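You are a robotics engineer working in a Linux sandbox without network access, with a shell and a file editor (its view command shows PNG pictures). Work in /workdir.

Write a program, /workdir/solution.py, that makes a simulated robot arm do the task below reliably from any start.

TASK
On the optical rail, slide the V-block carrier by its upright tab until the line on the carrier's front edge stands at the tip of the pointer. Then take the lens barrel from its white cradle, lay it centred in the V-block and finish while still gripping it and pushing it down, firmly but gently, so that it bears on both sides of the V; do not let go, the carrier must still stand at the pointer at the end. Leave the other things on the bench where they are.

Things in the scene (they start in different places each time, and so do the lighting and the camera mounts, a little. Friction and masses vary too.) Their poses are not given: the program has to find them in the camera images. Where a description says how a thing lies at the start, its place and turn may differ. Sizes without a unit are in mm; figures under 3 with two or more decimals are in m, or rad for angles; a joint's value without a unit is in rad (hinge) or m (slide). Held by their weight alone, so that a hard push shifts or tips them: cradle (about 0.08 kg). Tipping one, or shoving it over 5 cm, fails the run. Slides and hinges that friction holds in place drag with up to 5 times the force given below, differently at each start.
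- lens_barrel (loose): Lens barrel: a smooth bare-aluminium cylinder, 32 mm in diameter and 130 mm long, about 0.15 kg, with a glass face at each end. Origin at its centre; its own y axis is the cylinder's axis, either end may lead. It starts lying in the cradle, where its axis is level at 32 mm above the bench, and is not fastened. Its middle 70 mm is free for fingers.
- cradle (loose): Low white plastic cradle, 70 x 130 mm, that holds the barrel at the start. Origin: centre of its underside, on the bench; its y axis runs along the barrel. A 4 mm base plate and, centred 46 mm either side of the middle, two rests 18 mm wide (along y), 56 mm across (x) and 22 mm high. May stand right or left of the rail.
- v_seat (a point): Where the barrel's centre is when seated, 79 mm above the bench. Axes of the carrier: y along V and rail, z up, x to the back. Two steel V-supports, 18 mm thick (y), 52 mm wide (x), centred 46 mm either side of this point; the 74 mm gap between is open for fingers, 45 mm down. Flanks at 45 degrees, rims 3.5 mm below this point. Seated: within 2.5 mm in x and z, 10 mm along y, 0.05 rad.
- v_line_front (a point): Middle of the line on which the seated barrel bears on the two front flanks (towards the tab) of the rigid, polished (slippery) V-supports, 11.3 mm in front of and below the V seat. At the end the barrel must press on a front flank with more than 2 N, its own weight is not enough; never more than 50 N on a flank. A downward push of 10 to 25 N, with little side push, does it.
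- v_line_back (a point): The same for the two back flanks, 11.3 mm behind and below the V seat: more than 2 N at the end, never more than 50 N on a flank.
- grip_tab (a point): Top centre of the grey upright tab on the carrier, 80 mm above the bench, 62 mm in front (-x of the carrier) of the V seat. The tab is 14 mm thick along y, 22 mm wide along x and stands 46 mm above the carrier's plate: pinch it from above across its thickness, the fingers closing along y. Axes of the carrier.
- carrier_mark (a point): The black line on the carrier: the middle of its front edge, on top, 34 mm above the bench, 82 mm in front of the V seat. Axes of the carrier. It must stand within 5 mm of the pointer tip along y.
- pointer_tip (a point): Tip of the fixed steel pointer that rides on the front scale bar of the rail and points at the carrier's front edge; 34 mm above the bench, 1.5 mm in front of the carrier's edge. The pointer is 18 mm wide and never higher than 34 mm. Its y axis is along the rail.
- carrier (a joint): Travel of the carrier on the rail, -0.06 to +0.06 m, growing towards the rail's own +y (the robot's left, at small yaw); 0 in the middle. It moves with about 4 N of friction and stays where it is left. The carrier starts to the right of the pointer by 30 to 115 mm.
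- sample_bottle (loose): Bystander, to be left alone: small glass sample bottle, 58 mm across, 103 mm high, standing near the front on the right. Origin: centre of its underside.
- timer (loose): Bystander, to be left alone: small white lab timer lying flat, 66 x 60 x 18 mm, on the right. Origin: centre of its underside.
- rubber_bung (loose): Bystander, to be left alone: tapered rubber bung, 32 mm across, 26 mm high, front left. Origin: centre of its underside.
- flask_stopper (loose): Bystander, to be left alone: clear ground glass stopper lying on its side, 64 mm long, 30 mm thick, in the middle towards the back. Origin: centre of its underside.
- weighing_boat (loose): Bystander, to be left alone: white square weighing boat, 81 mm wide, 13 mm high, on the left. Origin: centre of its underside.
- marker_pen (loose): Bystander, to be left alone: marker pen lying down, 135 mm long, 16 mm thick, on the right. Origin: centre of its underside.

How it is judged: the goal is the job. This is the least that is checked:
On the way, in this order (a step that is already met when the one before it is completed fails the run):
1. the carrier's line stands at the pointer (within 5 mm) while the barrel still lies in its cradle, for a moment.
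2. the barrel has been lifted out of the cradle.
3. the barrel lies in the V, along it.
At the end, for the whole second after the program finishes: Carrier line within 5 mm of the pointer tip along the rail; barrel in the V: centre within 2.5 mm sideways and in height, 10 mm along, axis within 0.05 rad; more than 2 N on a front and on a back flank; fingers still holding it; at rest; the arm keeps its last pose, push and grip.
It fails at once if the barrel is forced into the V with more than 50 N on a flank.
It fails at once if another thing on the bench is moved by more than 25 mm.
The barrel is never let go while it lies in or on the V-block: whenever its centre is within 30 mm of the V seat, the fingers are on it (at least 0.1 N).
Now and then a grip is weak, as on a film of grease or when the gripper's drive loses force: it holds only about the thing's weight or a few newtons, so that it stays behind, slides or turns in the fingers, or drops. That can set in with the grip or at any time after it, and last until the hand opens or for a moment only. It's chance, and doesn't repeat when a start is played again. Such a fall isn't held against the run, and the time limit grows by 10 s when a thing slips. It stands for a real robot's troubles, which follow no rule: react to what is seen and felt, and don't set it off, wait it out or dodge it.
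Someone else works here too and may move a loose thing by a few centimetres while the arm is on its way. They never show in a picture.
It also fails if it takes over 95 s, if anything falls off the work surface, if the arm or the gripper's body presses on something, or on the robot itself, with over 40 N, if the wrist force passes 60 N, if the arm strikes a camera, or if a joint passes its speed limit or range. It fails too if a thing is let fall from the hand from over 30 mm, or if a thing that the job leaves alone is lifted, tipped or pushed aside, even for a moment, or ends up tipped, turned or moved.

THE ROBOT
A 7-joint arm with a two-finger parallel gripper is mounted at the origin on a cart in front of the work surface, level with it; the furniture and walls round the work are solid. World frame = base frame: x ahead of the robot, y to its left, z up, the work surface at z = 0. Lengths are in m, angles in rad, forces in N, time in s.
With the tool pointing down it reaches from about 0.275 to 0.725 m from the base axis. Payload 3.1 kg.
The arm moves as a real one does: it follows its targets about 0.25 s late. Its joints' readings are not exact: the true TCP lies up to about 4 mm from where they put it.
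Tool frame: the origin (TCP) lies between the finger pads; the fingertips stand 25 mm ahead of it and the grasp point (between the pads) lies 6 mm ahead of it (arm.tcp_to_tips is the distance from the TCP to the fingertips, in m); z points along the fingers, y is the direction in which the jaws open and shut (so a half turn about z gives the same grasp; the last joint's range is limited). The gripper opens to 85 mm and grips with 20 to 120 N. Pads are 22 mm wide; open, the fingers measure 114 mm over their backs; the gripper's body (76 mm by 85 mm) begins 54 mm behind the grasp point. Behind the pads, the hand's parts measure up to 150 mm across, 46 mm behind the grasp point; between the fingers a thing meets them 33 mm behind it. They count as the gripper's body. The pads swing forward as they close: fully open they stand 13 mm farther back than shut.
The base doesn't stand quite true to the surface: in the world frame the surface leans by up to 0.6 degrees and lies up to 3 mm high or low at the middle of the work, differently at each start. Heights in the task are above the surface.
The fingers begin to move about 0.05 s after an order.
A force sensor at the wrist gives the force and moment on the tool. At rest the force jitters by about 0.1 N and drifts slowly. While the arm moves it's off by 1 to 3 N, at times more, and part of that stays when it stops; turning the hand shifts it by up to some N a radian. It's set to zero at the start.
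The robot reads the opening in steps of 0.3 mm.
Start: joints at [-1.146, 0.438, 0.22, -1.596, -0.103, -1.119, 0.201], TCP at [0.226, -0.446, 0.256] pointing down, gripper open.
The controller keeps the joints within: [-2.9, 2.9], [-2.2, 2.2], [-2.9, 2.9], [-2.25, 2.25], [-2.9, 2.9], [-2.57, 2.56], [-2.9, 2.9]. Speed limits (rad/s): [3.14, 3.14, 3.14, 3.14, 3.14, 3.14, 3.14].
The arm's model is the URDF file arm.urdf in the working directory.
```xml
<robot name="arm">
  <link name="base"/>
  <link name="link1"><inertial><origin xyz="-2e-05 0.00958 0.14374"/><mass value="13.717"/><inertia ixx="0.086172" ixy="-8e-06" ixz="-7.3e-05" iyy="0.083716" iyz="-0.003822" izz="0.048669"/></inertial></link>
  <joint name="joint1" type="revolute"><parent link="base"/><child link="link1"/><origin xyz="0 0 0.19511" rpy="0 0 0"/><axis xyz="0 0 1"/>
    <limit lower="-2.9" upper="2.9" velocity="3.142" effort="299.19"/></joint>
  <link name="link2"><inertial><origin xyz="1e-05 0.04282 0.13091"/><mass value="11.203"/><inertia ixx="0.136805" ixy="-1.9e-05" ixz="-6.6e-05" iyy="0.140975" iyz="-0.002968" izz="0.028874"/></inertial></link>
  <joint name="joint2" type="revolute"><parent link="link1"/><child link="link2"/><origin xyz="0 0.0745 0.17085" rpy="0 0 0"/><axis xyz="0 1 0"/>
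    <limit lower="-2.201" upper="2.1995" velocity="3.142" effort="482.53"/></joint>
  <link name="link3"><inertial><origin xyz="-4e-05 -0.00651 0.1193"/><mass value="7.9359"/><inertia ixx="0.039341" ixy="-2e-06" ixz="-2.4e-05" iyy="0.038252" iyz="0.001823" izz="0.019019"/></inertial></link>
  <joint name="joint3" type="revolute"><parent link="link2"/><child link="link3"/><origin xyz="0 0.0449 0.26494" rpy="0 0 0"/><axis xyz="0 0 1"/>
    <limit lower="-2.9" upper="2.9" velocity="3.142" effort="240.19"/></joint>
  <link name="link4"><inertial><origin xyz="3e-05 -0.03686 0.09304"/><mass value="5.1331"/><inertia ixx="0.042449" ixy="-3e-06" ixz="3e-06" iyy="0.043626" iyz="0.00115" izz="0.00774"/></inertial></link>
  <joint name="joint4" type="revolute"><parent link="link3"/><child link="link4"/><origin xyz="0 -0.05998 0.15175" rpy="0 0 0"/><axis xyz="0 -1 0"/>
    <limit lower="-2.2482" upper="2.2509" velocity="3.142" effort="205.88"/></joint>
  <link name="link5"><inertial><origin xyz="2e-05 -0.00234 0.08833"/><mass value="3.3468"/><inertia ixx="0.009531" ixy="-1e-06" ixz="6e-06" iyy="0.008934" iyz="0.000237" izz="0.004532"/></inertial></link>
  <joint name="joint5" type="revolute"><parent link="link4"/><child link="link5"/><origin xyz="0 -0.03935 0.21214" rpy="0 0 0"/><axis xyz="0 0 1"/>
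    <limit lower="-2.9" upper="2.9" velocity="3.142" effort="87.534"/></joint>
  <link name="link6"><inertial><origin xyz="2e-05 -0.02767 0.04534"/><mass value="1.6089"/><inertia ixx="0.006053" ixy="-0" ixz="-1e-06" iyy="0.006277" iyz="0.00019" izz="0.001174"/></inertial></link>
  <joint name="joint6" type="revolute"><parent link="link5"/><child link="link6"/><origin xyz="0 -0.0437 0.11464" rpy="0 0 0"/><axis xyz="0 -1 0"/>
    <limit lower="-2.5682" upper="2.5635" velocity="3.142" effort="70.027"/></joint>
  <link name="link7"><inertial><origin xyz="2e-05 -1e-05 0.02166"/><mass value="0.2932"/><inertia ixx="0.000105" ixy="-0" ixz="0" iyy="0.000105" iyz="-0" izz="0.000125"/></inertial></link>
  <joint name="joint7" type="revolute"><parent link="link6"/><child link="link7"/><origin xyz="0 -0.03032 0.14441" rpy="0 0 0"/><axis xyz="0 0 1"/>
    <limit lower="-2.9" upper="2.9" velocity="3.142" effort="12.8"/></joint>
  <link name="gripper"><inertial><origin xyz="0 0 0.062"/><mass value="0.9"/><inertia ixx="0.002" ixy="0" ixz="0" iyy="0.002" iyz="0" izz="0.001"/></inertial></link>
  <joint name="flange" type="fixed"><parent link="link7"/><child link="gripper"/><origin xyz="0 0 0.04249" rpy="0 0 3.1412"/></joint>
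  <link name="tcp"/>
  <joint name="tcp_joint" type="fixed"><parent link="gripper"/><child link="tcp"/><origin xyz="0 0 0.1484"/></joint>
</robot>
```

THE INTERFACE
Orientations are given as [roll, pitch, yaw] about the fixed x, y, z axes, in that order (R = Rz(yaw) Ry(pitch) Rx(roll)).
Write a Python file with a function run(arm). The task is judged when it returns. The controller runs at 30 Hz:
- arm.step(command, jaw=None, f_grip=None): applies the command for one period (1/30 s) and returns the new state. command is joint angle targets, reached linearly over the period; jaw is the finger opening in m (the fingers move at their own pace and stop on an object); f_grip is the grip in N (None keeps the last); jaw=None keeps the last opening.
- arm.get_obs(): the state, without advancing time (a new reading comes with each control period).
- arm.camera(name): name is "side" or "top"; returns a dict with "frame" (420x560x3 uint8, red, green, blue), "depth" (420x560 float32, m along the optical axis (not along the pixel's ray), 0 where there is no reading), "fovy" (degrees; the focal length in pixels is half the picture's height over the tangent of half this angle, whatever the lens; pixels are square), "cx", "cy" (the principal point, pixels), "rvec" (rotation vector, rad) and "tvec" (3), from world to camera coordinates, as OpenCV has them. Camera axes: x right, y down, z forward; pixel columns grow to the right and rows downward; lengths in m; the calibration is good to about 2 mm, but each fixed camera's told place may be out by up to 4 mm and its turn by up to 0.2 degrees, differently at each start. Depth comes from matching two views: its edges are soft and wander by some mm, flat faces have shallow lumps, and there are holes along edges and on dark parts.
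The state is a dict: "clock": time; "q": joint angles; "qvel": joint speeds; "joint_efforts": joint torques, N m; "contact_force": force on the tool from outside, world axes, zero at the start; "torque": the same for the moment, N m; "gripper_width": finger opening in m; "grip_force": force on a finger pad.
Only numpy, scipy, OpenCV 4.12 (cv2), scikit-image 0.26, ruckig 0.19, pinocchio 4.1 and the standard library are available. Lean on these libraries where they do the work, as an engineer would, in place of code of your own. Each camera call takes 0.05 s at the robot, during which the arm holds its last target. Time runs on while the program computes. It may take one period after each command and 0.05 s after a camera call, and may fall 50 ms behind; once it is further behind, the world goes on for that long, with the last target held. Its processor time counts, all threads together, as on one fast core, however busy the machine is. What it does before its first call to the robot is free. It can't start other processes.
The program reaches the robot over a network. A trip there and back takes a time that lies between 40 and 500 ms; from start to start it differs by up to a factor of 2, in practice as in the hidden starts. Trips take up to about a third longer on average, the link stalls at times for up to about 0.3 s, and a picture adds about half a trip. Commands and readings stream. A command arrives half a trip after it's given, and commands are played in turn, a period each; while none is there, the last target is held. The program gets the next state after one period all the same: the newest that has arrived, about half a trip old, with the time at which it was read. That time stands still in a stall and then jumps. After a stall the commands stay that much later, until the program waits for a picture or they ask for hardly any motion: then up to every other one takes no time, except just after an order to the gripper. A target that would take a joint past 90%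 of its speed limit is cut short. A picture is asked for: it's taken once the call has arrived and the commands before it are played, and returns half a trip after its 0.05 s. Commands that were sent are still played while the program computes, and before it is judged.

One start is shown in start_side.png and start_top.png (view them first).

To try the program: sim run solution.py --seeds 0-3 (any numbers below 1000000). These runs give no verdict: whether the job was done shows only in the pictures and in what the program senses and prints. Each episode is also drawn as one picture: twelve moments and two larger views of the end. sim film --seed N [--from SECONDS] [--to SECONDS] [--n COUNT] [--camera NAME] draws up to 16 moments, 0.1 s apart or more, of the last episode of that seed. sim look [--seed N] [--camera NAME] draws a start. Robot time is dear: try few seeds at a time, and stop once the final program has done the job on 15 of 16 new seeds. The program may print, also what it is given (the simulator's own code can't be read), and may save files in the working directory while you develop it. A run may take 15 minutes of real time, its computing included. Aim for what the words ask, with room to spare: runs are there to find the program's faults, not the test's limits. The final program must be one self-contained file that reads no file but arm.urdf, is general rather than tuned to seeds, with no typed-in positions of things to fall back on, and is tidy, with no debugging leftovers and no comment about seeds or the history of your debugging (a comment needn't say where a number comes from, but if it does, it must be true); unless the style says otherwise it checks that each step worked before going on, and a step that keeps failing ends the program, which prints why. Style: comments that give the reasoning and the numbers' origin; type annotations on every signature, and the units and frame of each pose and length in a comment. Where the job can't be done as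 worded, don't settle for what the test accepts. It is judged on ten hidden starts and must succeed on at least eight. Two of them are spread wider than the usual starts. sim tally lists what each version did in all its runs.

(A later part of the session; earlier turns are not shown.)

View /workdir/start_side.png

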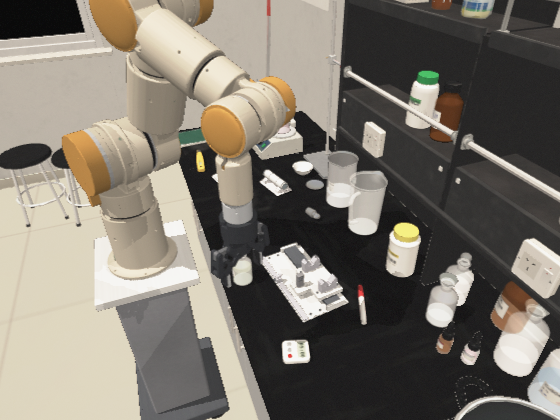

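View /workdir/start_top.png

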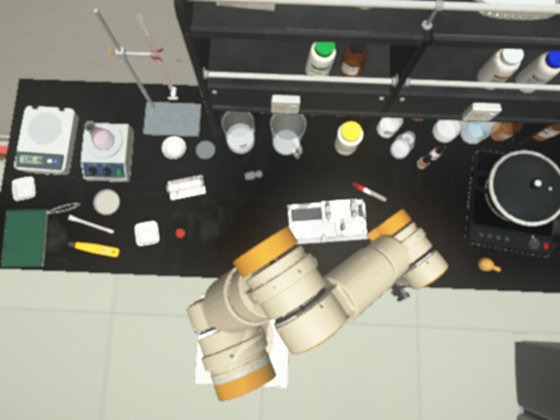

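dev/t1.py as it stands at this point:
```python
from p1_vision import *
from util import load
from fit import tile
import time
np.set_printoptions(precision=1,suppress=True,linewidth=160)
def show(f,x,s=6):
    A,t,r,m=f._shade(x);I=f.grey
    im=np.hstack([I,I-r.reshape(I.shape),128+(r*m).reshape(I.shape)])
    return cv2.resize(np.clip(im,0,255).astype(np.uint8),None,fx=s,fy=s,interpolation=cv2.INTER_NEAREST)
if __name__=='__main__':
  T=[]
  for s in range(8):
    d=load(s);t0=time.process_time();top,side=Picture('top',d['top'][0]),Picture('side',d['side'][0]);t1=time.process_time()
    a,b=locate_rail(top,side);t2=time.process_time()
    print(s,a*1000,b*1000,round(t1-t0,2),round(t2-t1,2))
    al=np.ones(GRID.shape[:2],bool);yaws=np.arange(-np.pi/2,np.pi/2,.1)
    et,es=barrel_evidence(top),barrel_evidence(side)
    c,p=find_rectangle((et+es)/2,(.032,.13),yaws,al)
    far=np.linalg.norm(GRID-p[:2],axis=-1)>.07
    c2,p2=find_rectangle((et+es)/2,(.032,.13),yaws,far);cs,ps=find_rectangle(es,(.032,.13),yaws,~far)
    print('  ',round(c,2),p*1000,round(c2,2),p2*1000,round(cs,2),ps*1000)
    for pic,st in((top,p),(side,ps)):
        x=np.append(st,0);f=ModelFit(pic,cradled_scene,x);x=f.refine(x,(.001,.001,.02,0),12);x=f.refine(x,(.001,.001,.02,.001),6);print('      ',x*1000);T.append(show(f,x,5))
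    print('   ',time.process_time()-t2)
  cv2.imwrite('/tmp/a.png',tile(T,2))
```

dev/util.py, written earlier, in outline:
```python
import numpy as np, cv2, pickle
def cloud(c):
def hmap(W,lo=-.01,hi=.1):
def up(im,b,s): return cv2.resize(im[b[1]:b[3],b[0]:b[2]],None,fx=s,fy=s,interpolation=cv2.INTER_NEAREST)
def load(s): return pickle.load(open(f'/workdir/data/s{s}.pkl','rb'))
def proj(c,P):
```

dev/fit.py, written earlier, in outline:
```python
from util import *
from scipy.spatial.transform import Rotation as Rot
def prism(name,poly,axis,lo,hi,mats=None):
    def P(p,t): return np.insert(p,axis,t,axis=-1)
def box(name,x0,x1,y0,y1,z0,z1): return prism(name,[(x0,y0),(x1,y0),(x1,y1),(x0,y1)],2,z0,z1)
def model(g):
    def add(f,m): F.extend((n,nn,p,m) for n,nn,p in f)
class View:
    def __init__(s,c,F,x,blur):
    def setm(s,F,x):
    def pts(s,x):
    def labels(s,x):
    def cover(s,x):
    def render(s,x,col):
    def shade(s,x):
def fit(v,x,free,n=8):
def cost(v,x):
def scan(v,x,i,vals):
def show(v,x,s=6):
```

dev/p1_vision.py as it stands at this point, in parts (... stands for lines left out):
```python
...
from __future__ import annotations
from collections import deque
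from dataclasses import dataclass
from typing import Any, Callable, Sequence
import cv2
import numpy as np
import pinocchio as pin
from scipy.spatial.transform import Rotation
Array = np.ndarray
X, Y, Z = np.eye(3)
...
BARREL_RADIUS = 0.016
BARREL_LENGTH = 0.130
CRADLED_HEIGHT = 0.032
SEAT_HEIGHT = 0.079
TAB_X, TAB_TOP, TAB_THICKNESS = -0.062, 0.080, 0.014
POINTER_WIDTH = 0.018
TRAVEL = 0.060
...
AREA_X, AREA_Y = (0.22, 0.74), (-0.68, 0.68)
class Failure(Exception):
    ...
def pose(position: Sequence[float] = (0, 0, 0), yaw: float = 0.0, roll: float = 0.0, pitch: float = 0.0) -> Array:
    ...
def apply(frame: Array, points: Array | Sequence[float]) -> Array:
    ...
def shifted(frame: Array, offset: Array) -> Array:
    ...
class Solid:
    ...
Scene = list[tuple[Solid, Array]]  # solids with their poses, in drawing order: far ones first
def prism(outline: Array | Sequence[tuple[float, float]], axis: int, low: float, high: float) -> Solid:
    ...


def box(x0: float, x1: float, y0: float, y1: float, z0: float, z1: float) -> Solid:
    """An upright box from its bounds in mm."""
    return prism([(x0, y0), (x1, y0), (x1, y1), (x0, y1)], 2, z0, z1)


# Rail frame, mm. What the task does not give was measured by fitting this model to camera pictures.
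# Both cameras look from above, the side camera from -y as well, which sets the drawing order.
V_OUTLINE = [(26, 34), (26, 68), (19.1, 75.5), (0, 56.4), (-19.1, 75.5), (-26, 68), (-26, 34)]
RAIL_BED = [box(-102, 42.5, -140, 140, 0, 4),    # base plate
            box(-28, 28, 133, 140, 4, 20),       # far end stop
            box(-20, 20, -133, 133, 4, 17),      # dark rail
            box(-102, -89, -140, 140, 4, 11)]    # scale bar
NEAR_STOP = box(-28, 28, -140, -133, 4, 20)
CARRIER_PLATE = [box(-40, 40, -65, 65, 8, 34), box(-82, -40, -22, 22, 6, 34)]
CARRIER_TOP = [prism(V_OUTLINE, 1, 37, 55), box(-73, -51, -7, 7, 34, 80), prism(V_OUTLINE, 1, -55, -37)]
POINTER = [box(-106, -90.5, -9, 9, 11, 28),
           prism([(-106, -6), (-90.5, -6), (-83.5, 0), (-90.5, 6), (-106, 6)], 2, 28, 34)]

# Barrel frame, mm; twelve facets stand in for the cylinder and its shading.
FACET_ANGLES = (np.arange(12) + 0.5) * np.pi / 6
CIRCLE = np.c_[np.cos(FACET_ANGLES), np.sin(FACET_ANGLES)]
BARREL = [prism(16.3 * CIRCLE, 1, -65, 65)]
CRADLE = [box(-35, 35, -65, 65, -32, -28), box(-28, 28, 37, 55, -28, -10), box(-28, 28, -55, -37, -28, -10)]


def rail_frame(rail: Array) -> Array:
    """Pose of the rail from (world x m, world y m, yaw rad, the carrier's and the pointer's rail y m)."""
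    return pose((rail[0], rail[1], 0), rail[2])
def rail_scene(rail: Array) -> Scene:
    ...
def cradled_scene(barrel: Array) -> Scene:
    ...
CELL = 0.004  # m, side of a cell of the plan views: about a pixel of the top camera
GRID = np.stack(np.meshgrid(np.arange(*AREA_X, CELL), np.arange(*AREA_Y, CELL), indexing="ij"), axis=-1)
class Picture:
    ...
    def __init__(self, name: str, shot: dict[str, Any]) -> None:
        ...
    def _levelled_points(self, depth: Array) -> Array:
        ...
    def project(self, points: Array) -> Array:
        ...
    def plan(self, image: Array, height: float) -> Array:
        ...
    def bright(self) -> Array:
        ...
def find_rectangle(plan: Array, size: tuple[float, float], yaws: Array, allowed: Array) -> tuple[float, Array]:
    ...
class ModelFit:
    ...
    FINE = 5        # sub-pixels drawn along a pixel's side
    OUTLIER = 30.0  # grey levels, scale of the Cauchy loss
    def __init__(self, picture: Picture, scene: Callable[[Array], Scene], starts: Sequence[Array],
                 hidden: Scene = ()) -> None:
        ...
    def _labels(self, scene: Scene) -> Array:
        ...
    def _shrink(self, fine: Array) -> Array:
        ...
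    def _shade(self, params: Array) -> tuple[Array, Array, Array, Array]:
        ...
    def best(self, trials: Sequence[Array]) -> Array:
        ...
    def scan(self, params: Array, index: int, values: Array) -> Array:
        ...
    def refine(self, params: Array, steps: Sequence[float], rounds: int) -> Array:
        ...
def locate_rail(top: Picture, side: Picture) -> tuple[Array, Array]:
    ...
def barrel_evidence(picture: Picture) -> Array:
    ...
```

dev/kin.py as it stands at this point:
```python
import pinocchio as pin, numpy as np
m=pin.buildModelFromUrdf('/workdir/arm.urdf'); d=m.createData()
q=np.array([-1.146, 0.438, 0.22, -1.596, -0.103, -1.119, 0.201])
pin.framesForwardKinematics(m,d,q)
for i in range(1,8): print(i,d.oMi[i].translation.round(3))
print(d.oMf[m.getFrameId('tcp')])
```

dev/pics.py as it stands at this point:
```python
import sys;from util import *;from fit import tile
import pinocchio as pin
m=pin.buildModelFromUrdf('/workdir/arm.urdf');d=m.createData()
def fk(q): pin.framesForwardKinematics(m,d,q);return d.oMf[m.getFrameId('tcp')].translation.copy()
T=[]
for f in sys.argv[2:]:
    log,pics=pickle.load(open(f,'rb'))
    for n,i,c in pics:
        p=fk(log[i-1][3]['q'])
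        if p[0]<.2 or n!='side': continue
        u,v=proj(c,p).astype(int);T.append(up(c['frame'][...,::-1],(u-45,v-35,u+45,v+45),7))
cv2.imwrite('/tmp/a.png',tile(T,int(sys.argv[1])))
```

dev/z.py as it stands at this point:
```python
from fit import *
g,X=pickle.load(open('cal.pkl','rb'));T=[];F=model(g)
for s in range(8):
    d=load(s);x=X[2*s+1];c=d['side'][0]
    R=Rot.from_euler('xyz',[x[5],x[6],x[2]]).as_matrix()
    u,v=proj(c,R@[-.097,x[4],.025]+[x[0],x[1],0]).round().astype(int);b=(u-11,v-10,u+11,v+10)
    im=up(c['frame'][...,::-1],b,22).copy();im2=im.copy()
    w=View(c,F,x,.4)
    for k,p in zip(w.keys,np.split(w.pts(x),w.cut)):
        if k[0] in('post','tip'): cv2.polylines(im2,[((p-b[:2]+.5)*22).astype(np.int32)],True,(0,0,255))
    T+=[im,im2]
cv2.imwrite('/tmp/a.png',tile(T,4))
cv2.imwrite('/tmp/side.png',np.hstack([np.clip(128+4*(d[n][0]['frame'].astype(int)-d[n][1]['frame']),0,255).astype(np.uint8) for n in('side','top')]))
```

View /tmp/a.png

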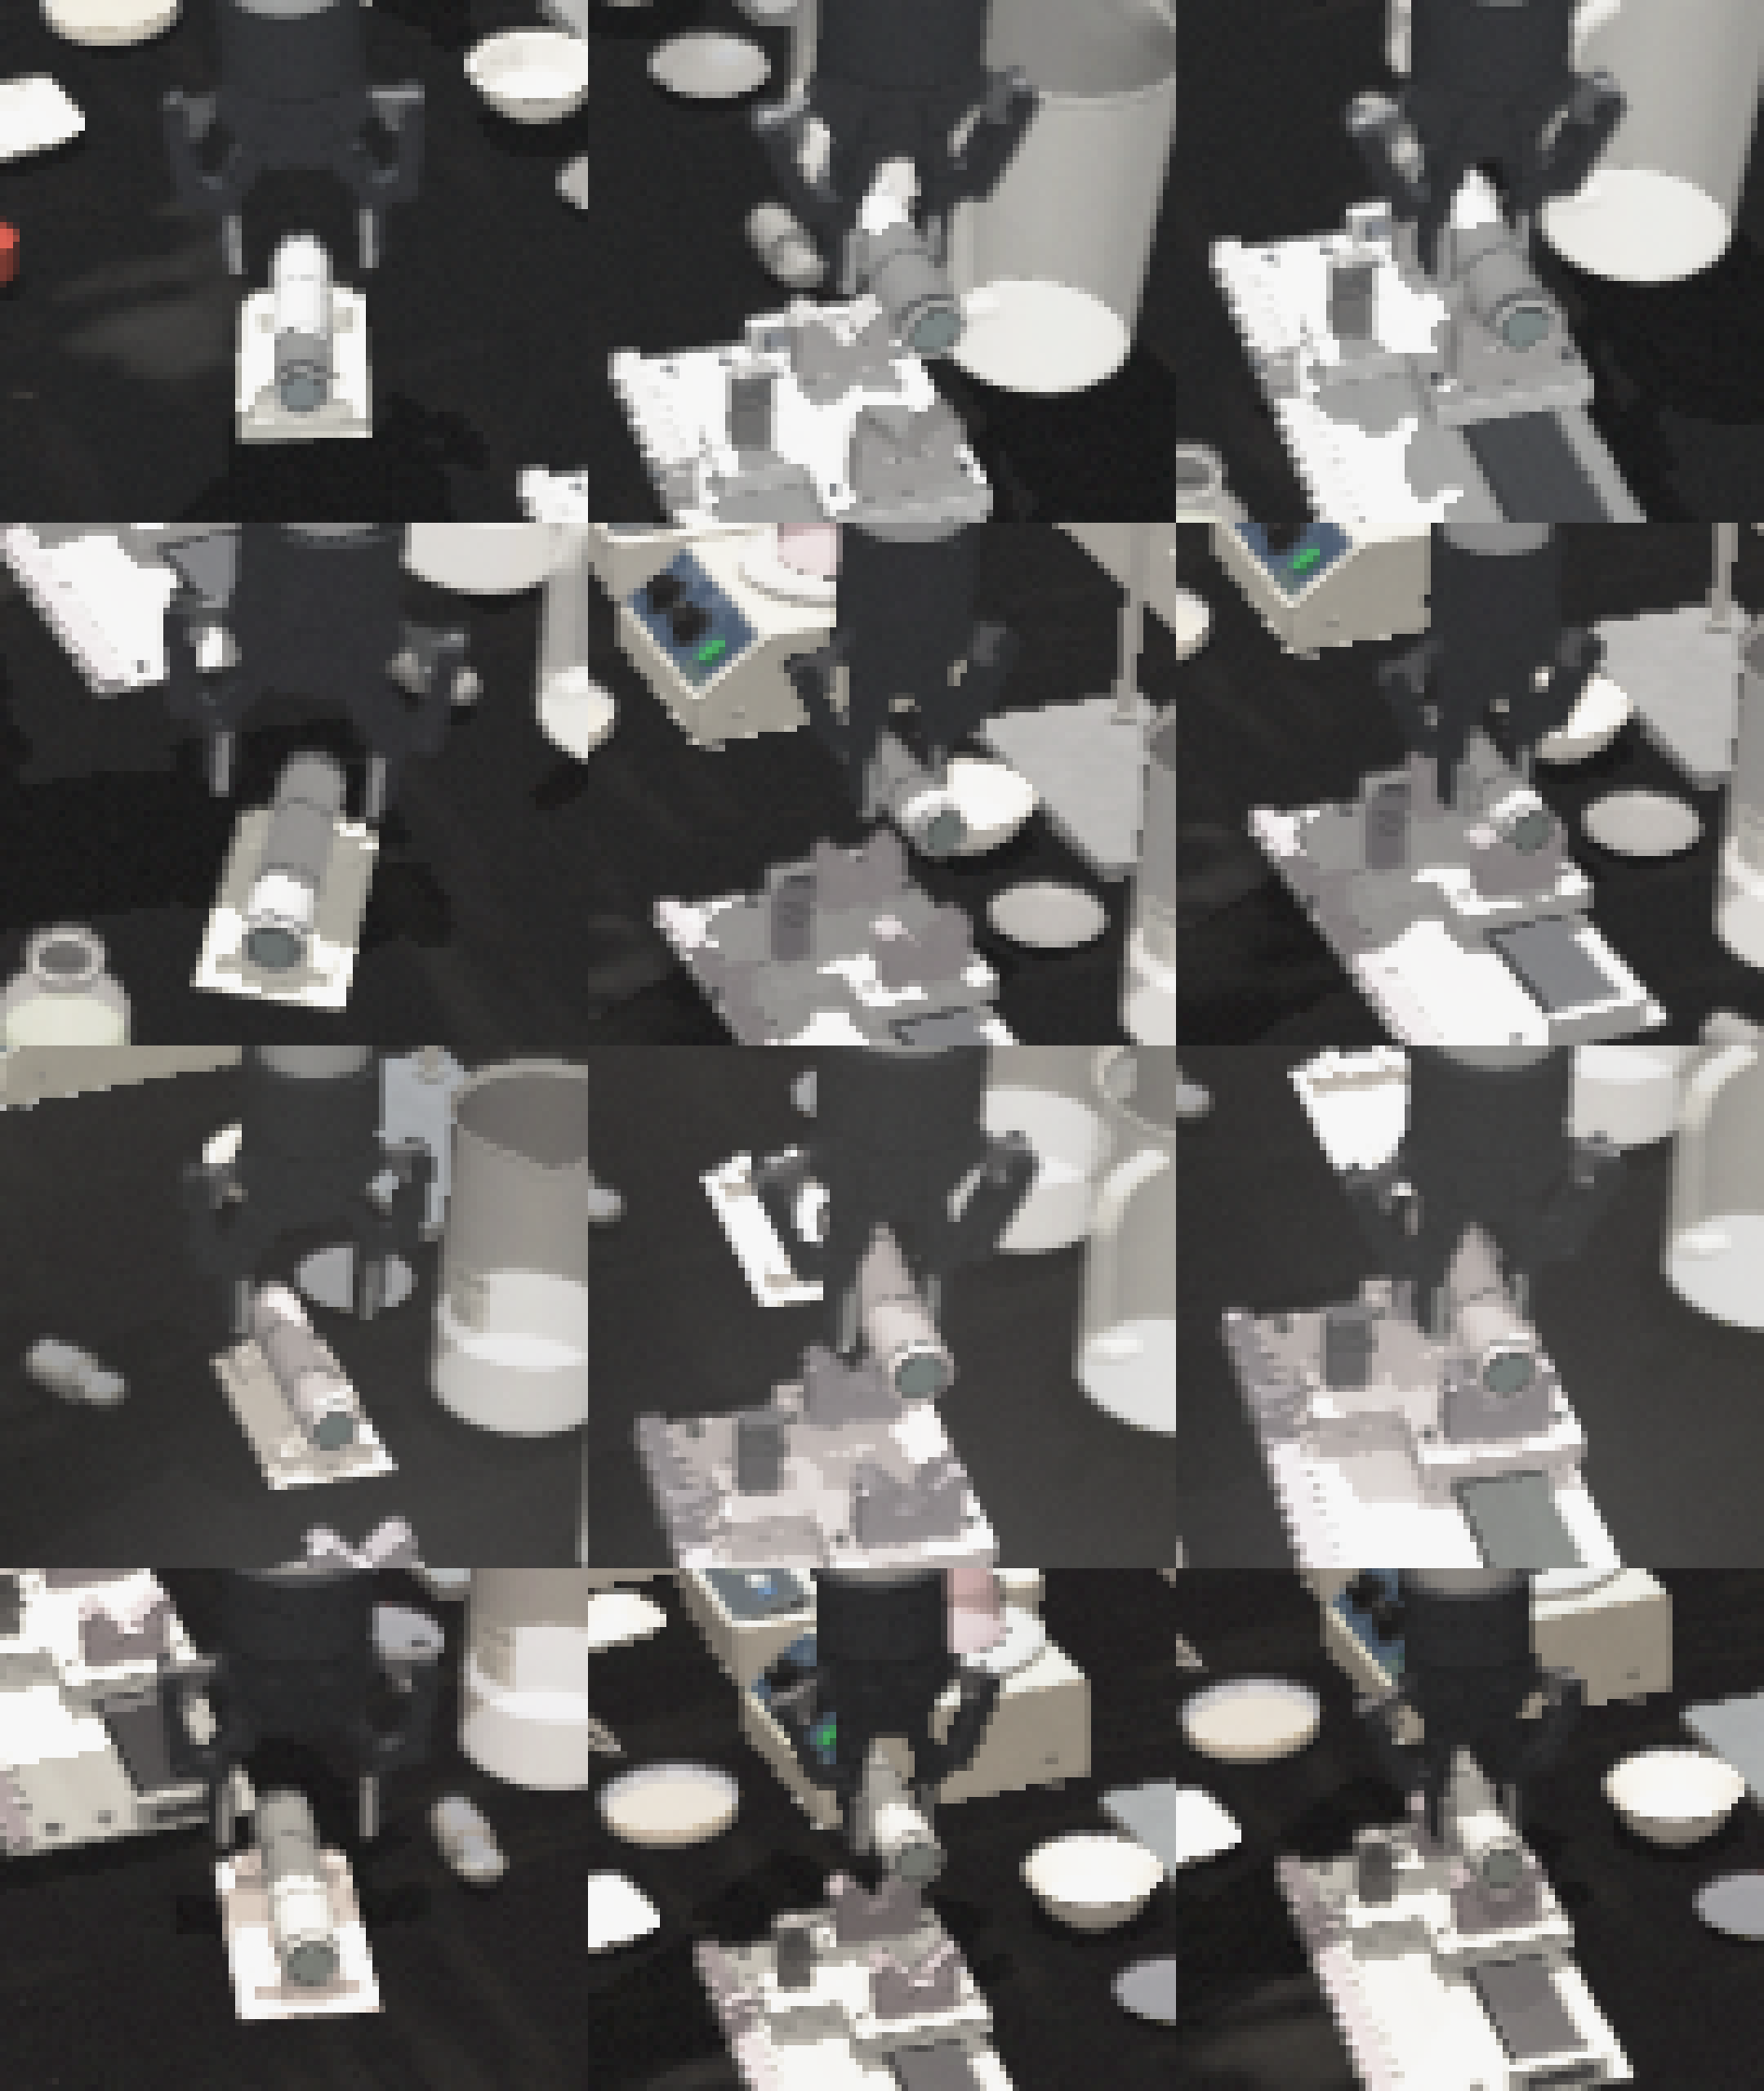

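```bash
cd /workdir/dev; python - <<'E'
s=open('p1_vision.py').read()
s=s.replace('''BARREL = [prism(16.3 * CIRCLE, 1, -65, 65)]''','''BARREL = [prism(16.3 * CIRCLE, 1, -65, 65), disc(13 * CIRCLE, -65), disc(13 * CIRCLE, 65)]  # tube, glass faces''')
s=s.replace('''# Rail frame, mm.''','''def disc(outline: Array, y: float) -> Solid:
    """A single face at `y` that looks away from y = 0, from its outline in x and z; lengths in mm."""
    corners = np.insert(outline, 1, y, axis=1) / 1000
    return Solid(corners, [np.arange(len(corners))], np.sign(y) * Y[None], corners[:1])


# Rail frame, mm.''')
open('p1_vision.py','w').write(s)
E
cat > t2.py <<'E'
from t1 import *
import pickle,sys
from util import hmap,up
m=pin.buildModelFromUrdf('/workdir/arm.urdf');d=m.createData()
def fk(q): pin.framesForwardKinematics(m,d,q);return d.oMf[m.getFrameId('tcp')].homogeneous.copy()
def hand(tool,w):
    h=w*500;sol=[]
    for s in(-1,1):
        o=np.array([(h-2,27),(h+15,27),(h+22,-12),(72,-42),(72,-90),(0,-90),(0,-27),(h-2,-14)])*[s,1]
        sol.append((prism(o[::-s],0,-18,18),tool))
    return sol+[(box(-40,40,-44,44,-250,-46),tool)]
T=[];H=[]
for f in sys.argv[1:]:
    log,pics=pickle.load(open(f,'rb'));P=[(Picture(n,c),fk(log[i-1][3]['q'])) for n,i,c in pics]
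    a,b=locate_rail(P[2][0],P[3][0]);print('rail',a*1000,b*1000)
    side,tool=P[7]
    def sc(p):
        r=b.copy();r[3]=p[0];fr=rail_frame(r)@pose((0,p[1],SEAT_HEIGHT))
        return rail_scene(r)+[(s,fr) for s in BARREL]
    x=np.array([b[3],b[3]]);tl=tool.copy();tl[:3,3]=apply(rail_frame(b),(0,b[3],.085))
    t0=time.process_time();F=ModelFit(side,sc,[x],hand(tl,.032));x=F.scan(x,1,b[3]+np.arange(-.03,.031,.004));x=F.refine(x,(.0015,.0015),6);print('  seated',(x-b[3])*1000,time.process_time()-t0);T.append(show(F,x,5))
    c,p=find_rectangle((barrel_evidence(P[2][0])+barrel_evidence(P[3][0]))/2,(.032,.13),np.arange(-np.pi/2,np.pi/2,.1),np.ones(GRID.shape[:2],bool))
    x=np.append(p,0);x=ModelFit(P[3][0],cradled_scene,[x]).refine(x,(.001,.0015,.02,0),15)
    side,tool=P[4];near=np.linalg.norm(GRID-x[:2],axis=-1)<.08
    c,p=find_rectangle(barrel_evidence(side),(.032,.13),x[2]+np.arange(-.6,.61,.1),near);p=np.append(p,0)
    F=ModelFit(side,cradled_scene,[x,p],hand(tool,.064));y=F.refine(x,(.001,.0015,.02,0),15);z=F.refine(p,(.001,.0015,.02,0),15)
    print('  hover',round(c,2),(p-x)*1000,(y-x)*1000,(z-x)*1000);T.append(show(F,z,5))
    for k in(4,6,7):
        side,tool=P[k];u,v=side.project(tool[:3,3]).astype(int);H.append(up(hmap(side.points,0,.2),(u-45,v-35,u+45,v+45),5))
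cv2.imwrite('/tmp/a.png',tile(T,2));cv2.imwrite('/tmp/side.png',tile(H,3))
E
OMP_NUM_THREADS=1 python t2.py ../data/r7560168.pkl ../data/r6959884.pkl ../data/r1705722.pkl ../data/r6164408.pkl
```

View /tmp/a.png

View /tmp/side.png

```text
rail [ 598.4 -216.  -166.1   29.7   35.7] [ 595.8 -211.5 -165.1   28.3   35.7]
  seated [ 2.4 -4.6] 0.12415874500000013
  hover 0.79 [ 6.9 20.8 -0.   0. ] [ 0.   0.4 -0.1  0. ] [ 4.6 12.6  1.2  0. ]
rail [571.1 127.7  33.   20.   27.1] [570.4 125.1  37.6  18.8  27.1]
  seated [-0.4  1.6] 0.09686292499999993
  hover 0.81 [ 7.1 10.7 -0.   0. ] [-1.2 -1.5 -1.4  0. ] [  4.4   7.1 -12.5   0. ]
rail [ 522.7 -220.9 -172.4   48.8   56. ] [ 527.  -219.4 -166.2   47.1   56. ]
  seated [0.2 4.8] 0.1065420119999998
  hover 0.76 [   4.3   22.2 -100.     0. ] [0.9 3.  4.8 0. ] [1.  3.4 4.5 0. ]
rail [522.3 192.4 -88.4  36.8  44.8] [522.4 198.3 -89.6  37.3  44.8]
  seated [-0.3 10. ] 0.07244053600000022
  hover 0.78 [-3.  -9.6 -0.   0. ] [-0.7 -0.8  3.6  0. ] [-0.7 -1.3 -0.   0. ]
```

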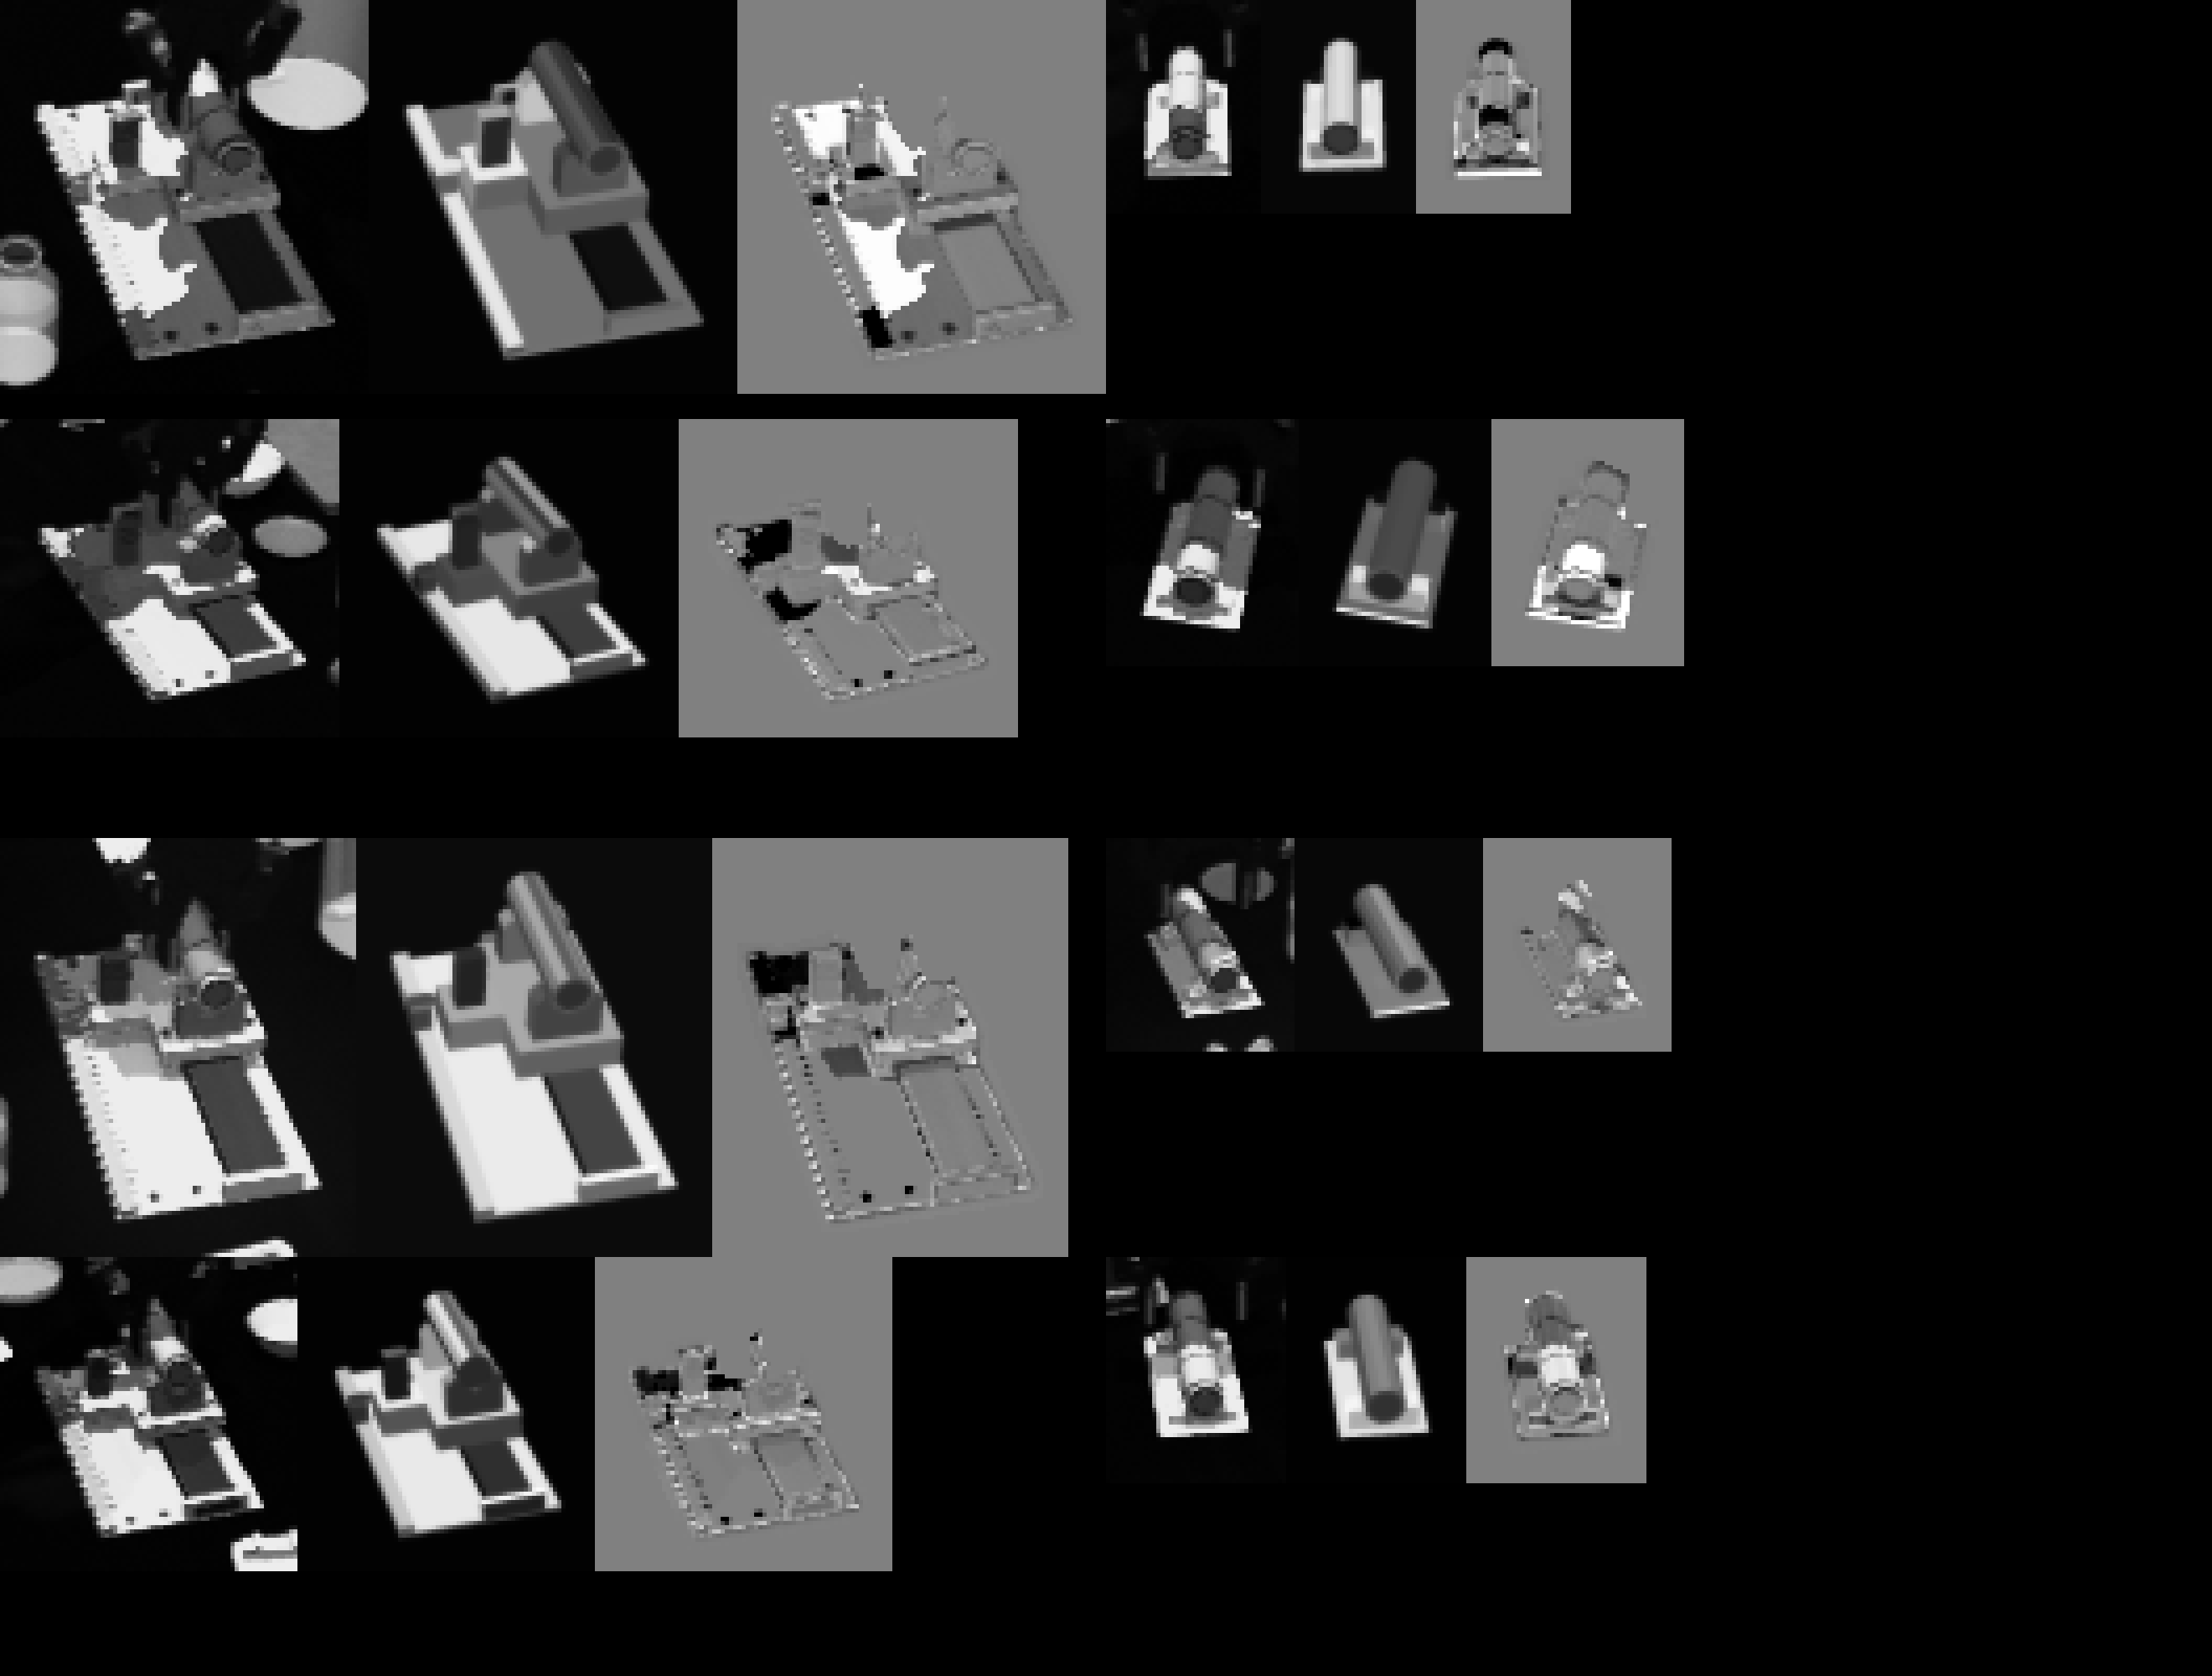

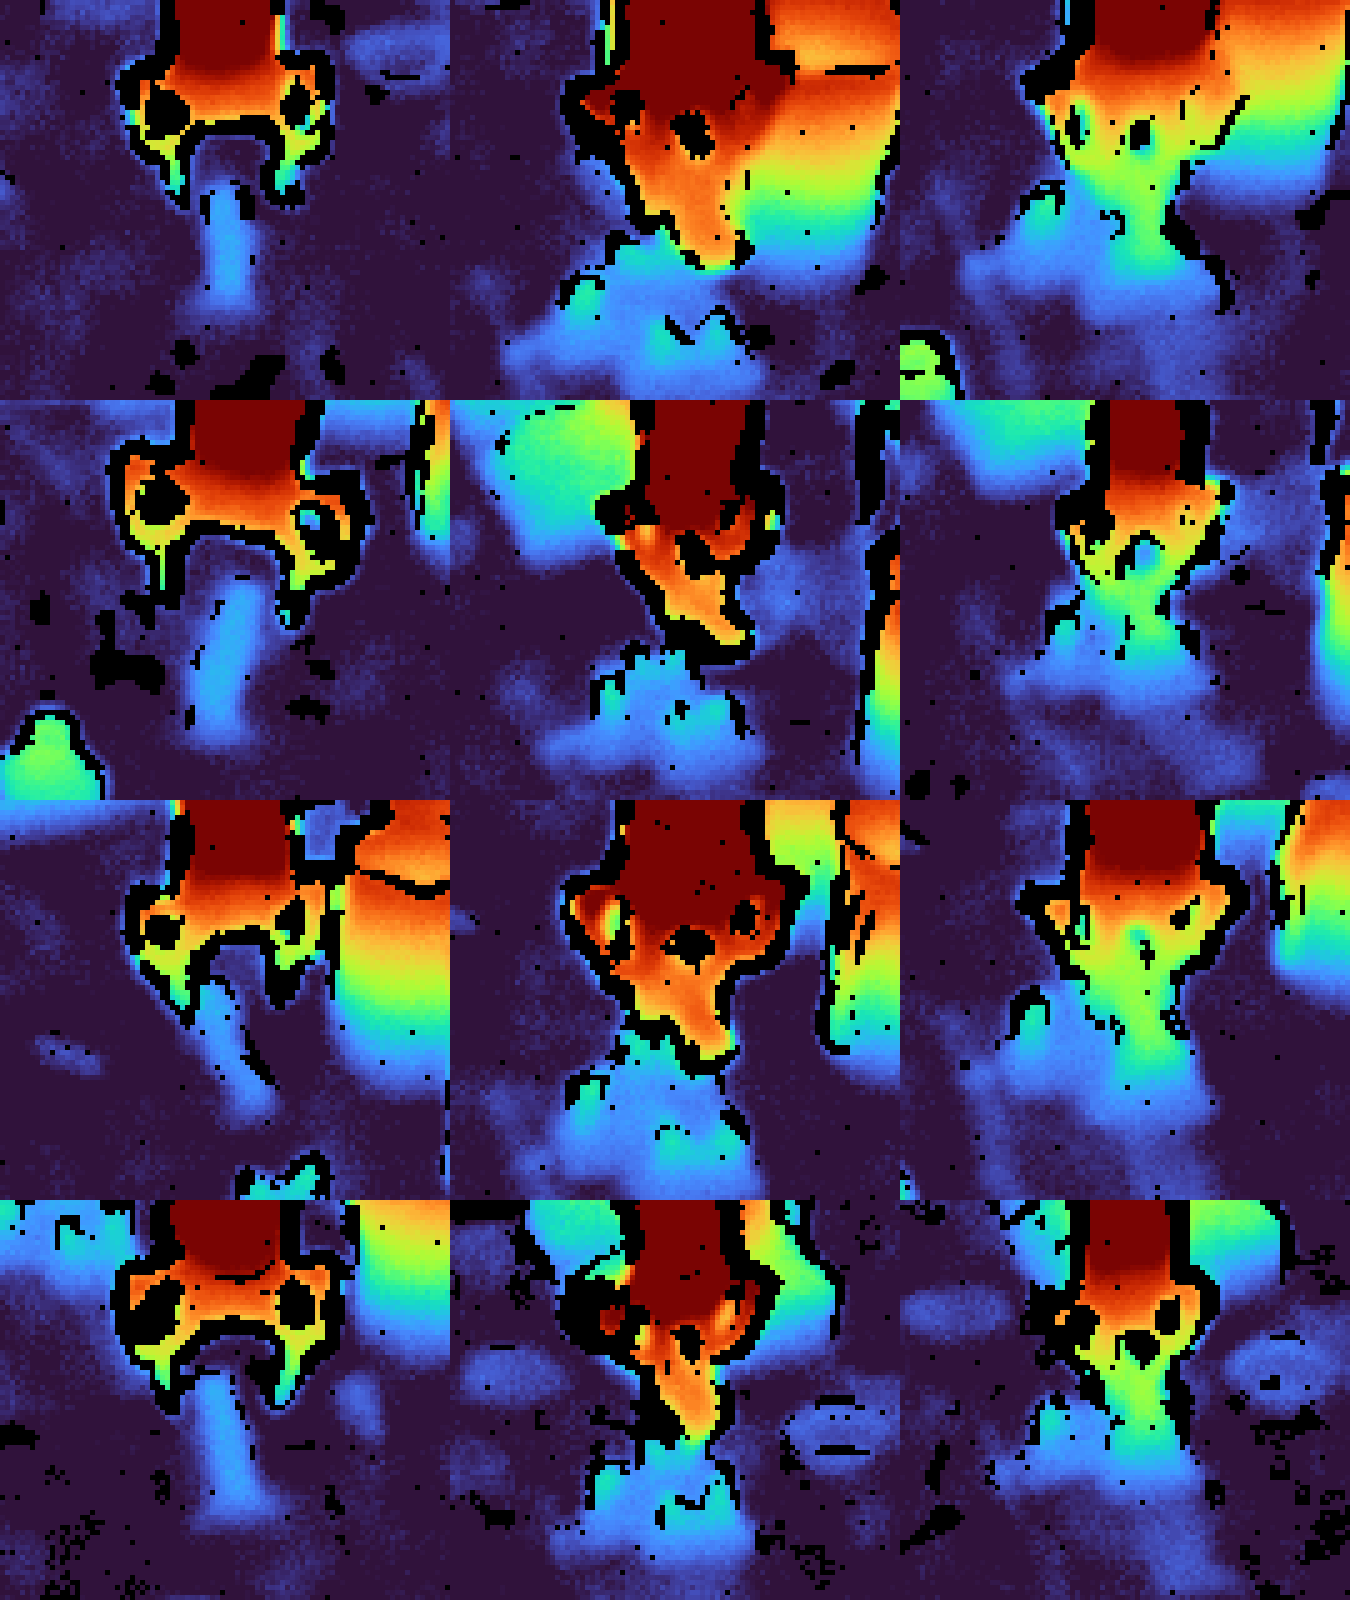

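```bash
cd /workdir/dev; cat > z2.py <<'E'
import sys;from util import *;from fit import tile
import pinocchio as pin
m=pin.buildModelFromUrdf('/workdir/arm.urdf');d=m.createData()
def fk(q): pin.framesForwardKinematics(m,d,q);return d.oMf[m.getFrameId('tcp')].translation.copy()
T=[]
for f in sys.argv[1:]:
    log,pics=pickle.load(open(f,'rb'))
    for n,i,c in pics:
        p=fk(log[i-1][3]['q'])
        if p[0]<.2 or n!='side': continue
        F=c['frame'].astype(float);ch=(F[...,1]-F[...,0])/(F[...,1]+F[...,0]+40)
        u,v=proj(c,p).astype(int);T.append(up(np.clip(128+ch*2500,0,255).astype(np.uint8),(u-35,v-25,u+35,v+35),7))
cv2.imwrite('/tmp/a.png',tile(T,3))
E
python z2.py ../data/r7560168.pkl ../data/r6959884.pkl ../data/r1705722.pkl ../data/r6164408.pkl
```

View /tmp/a.png

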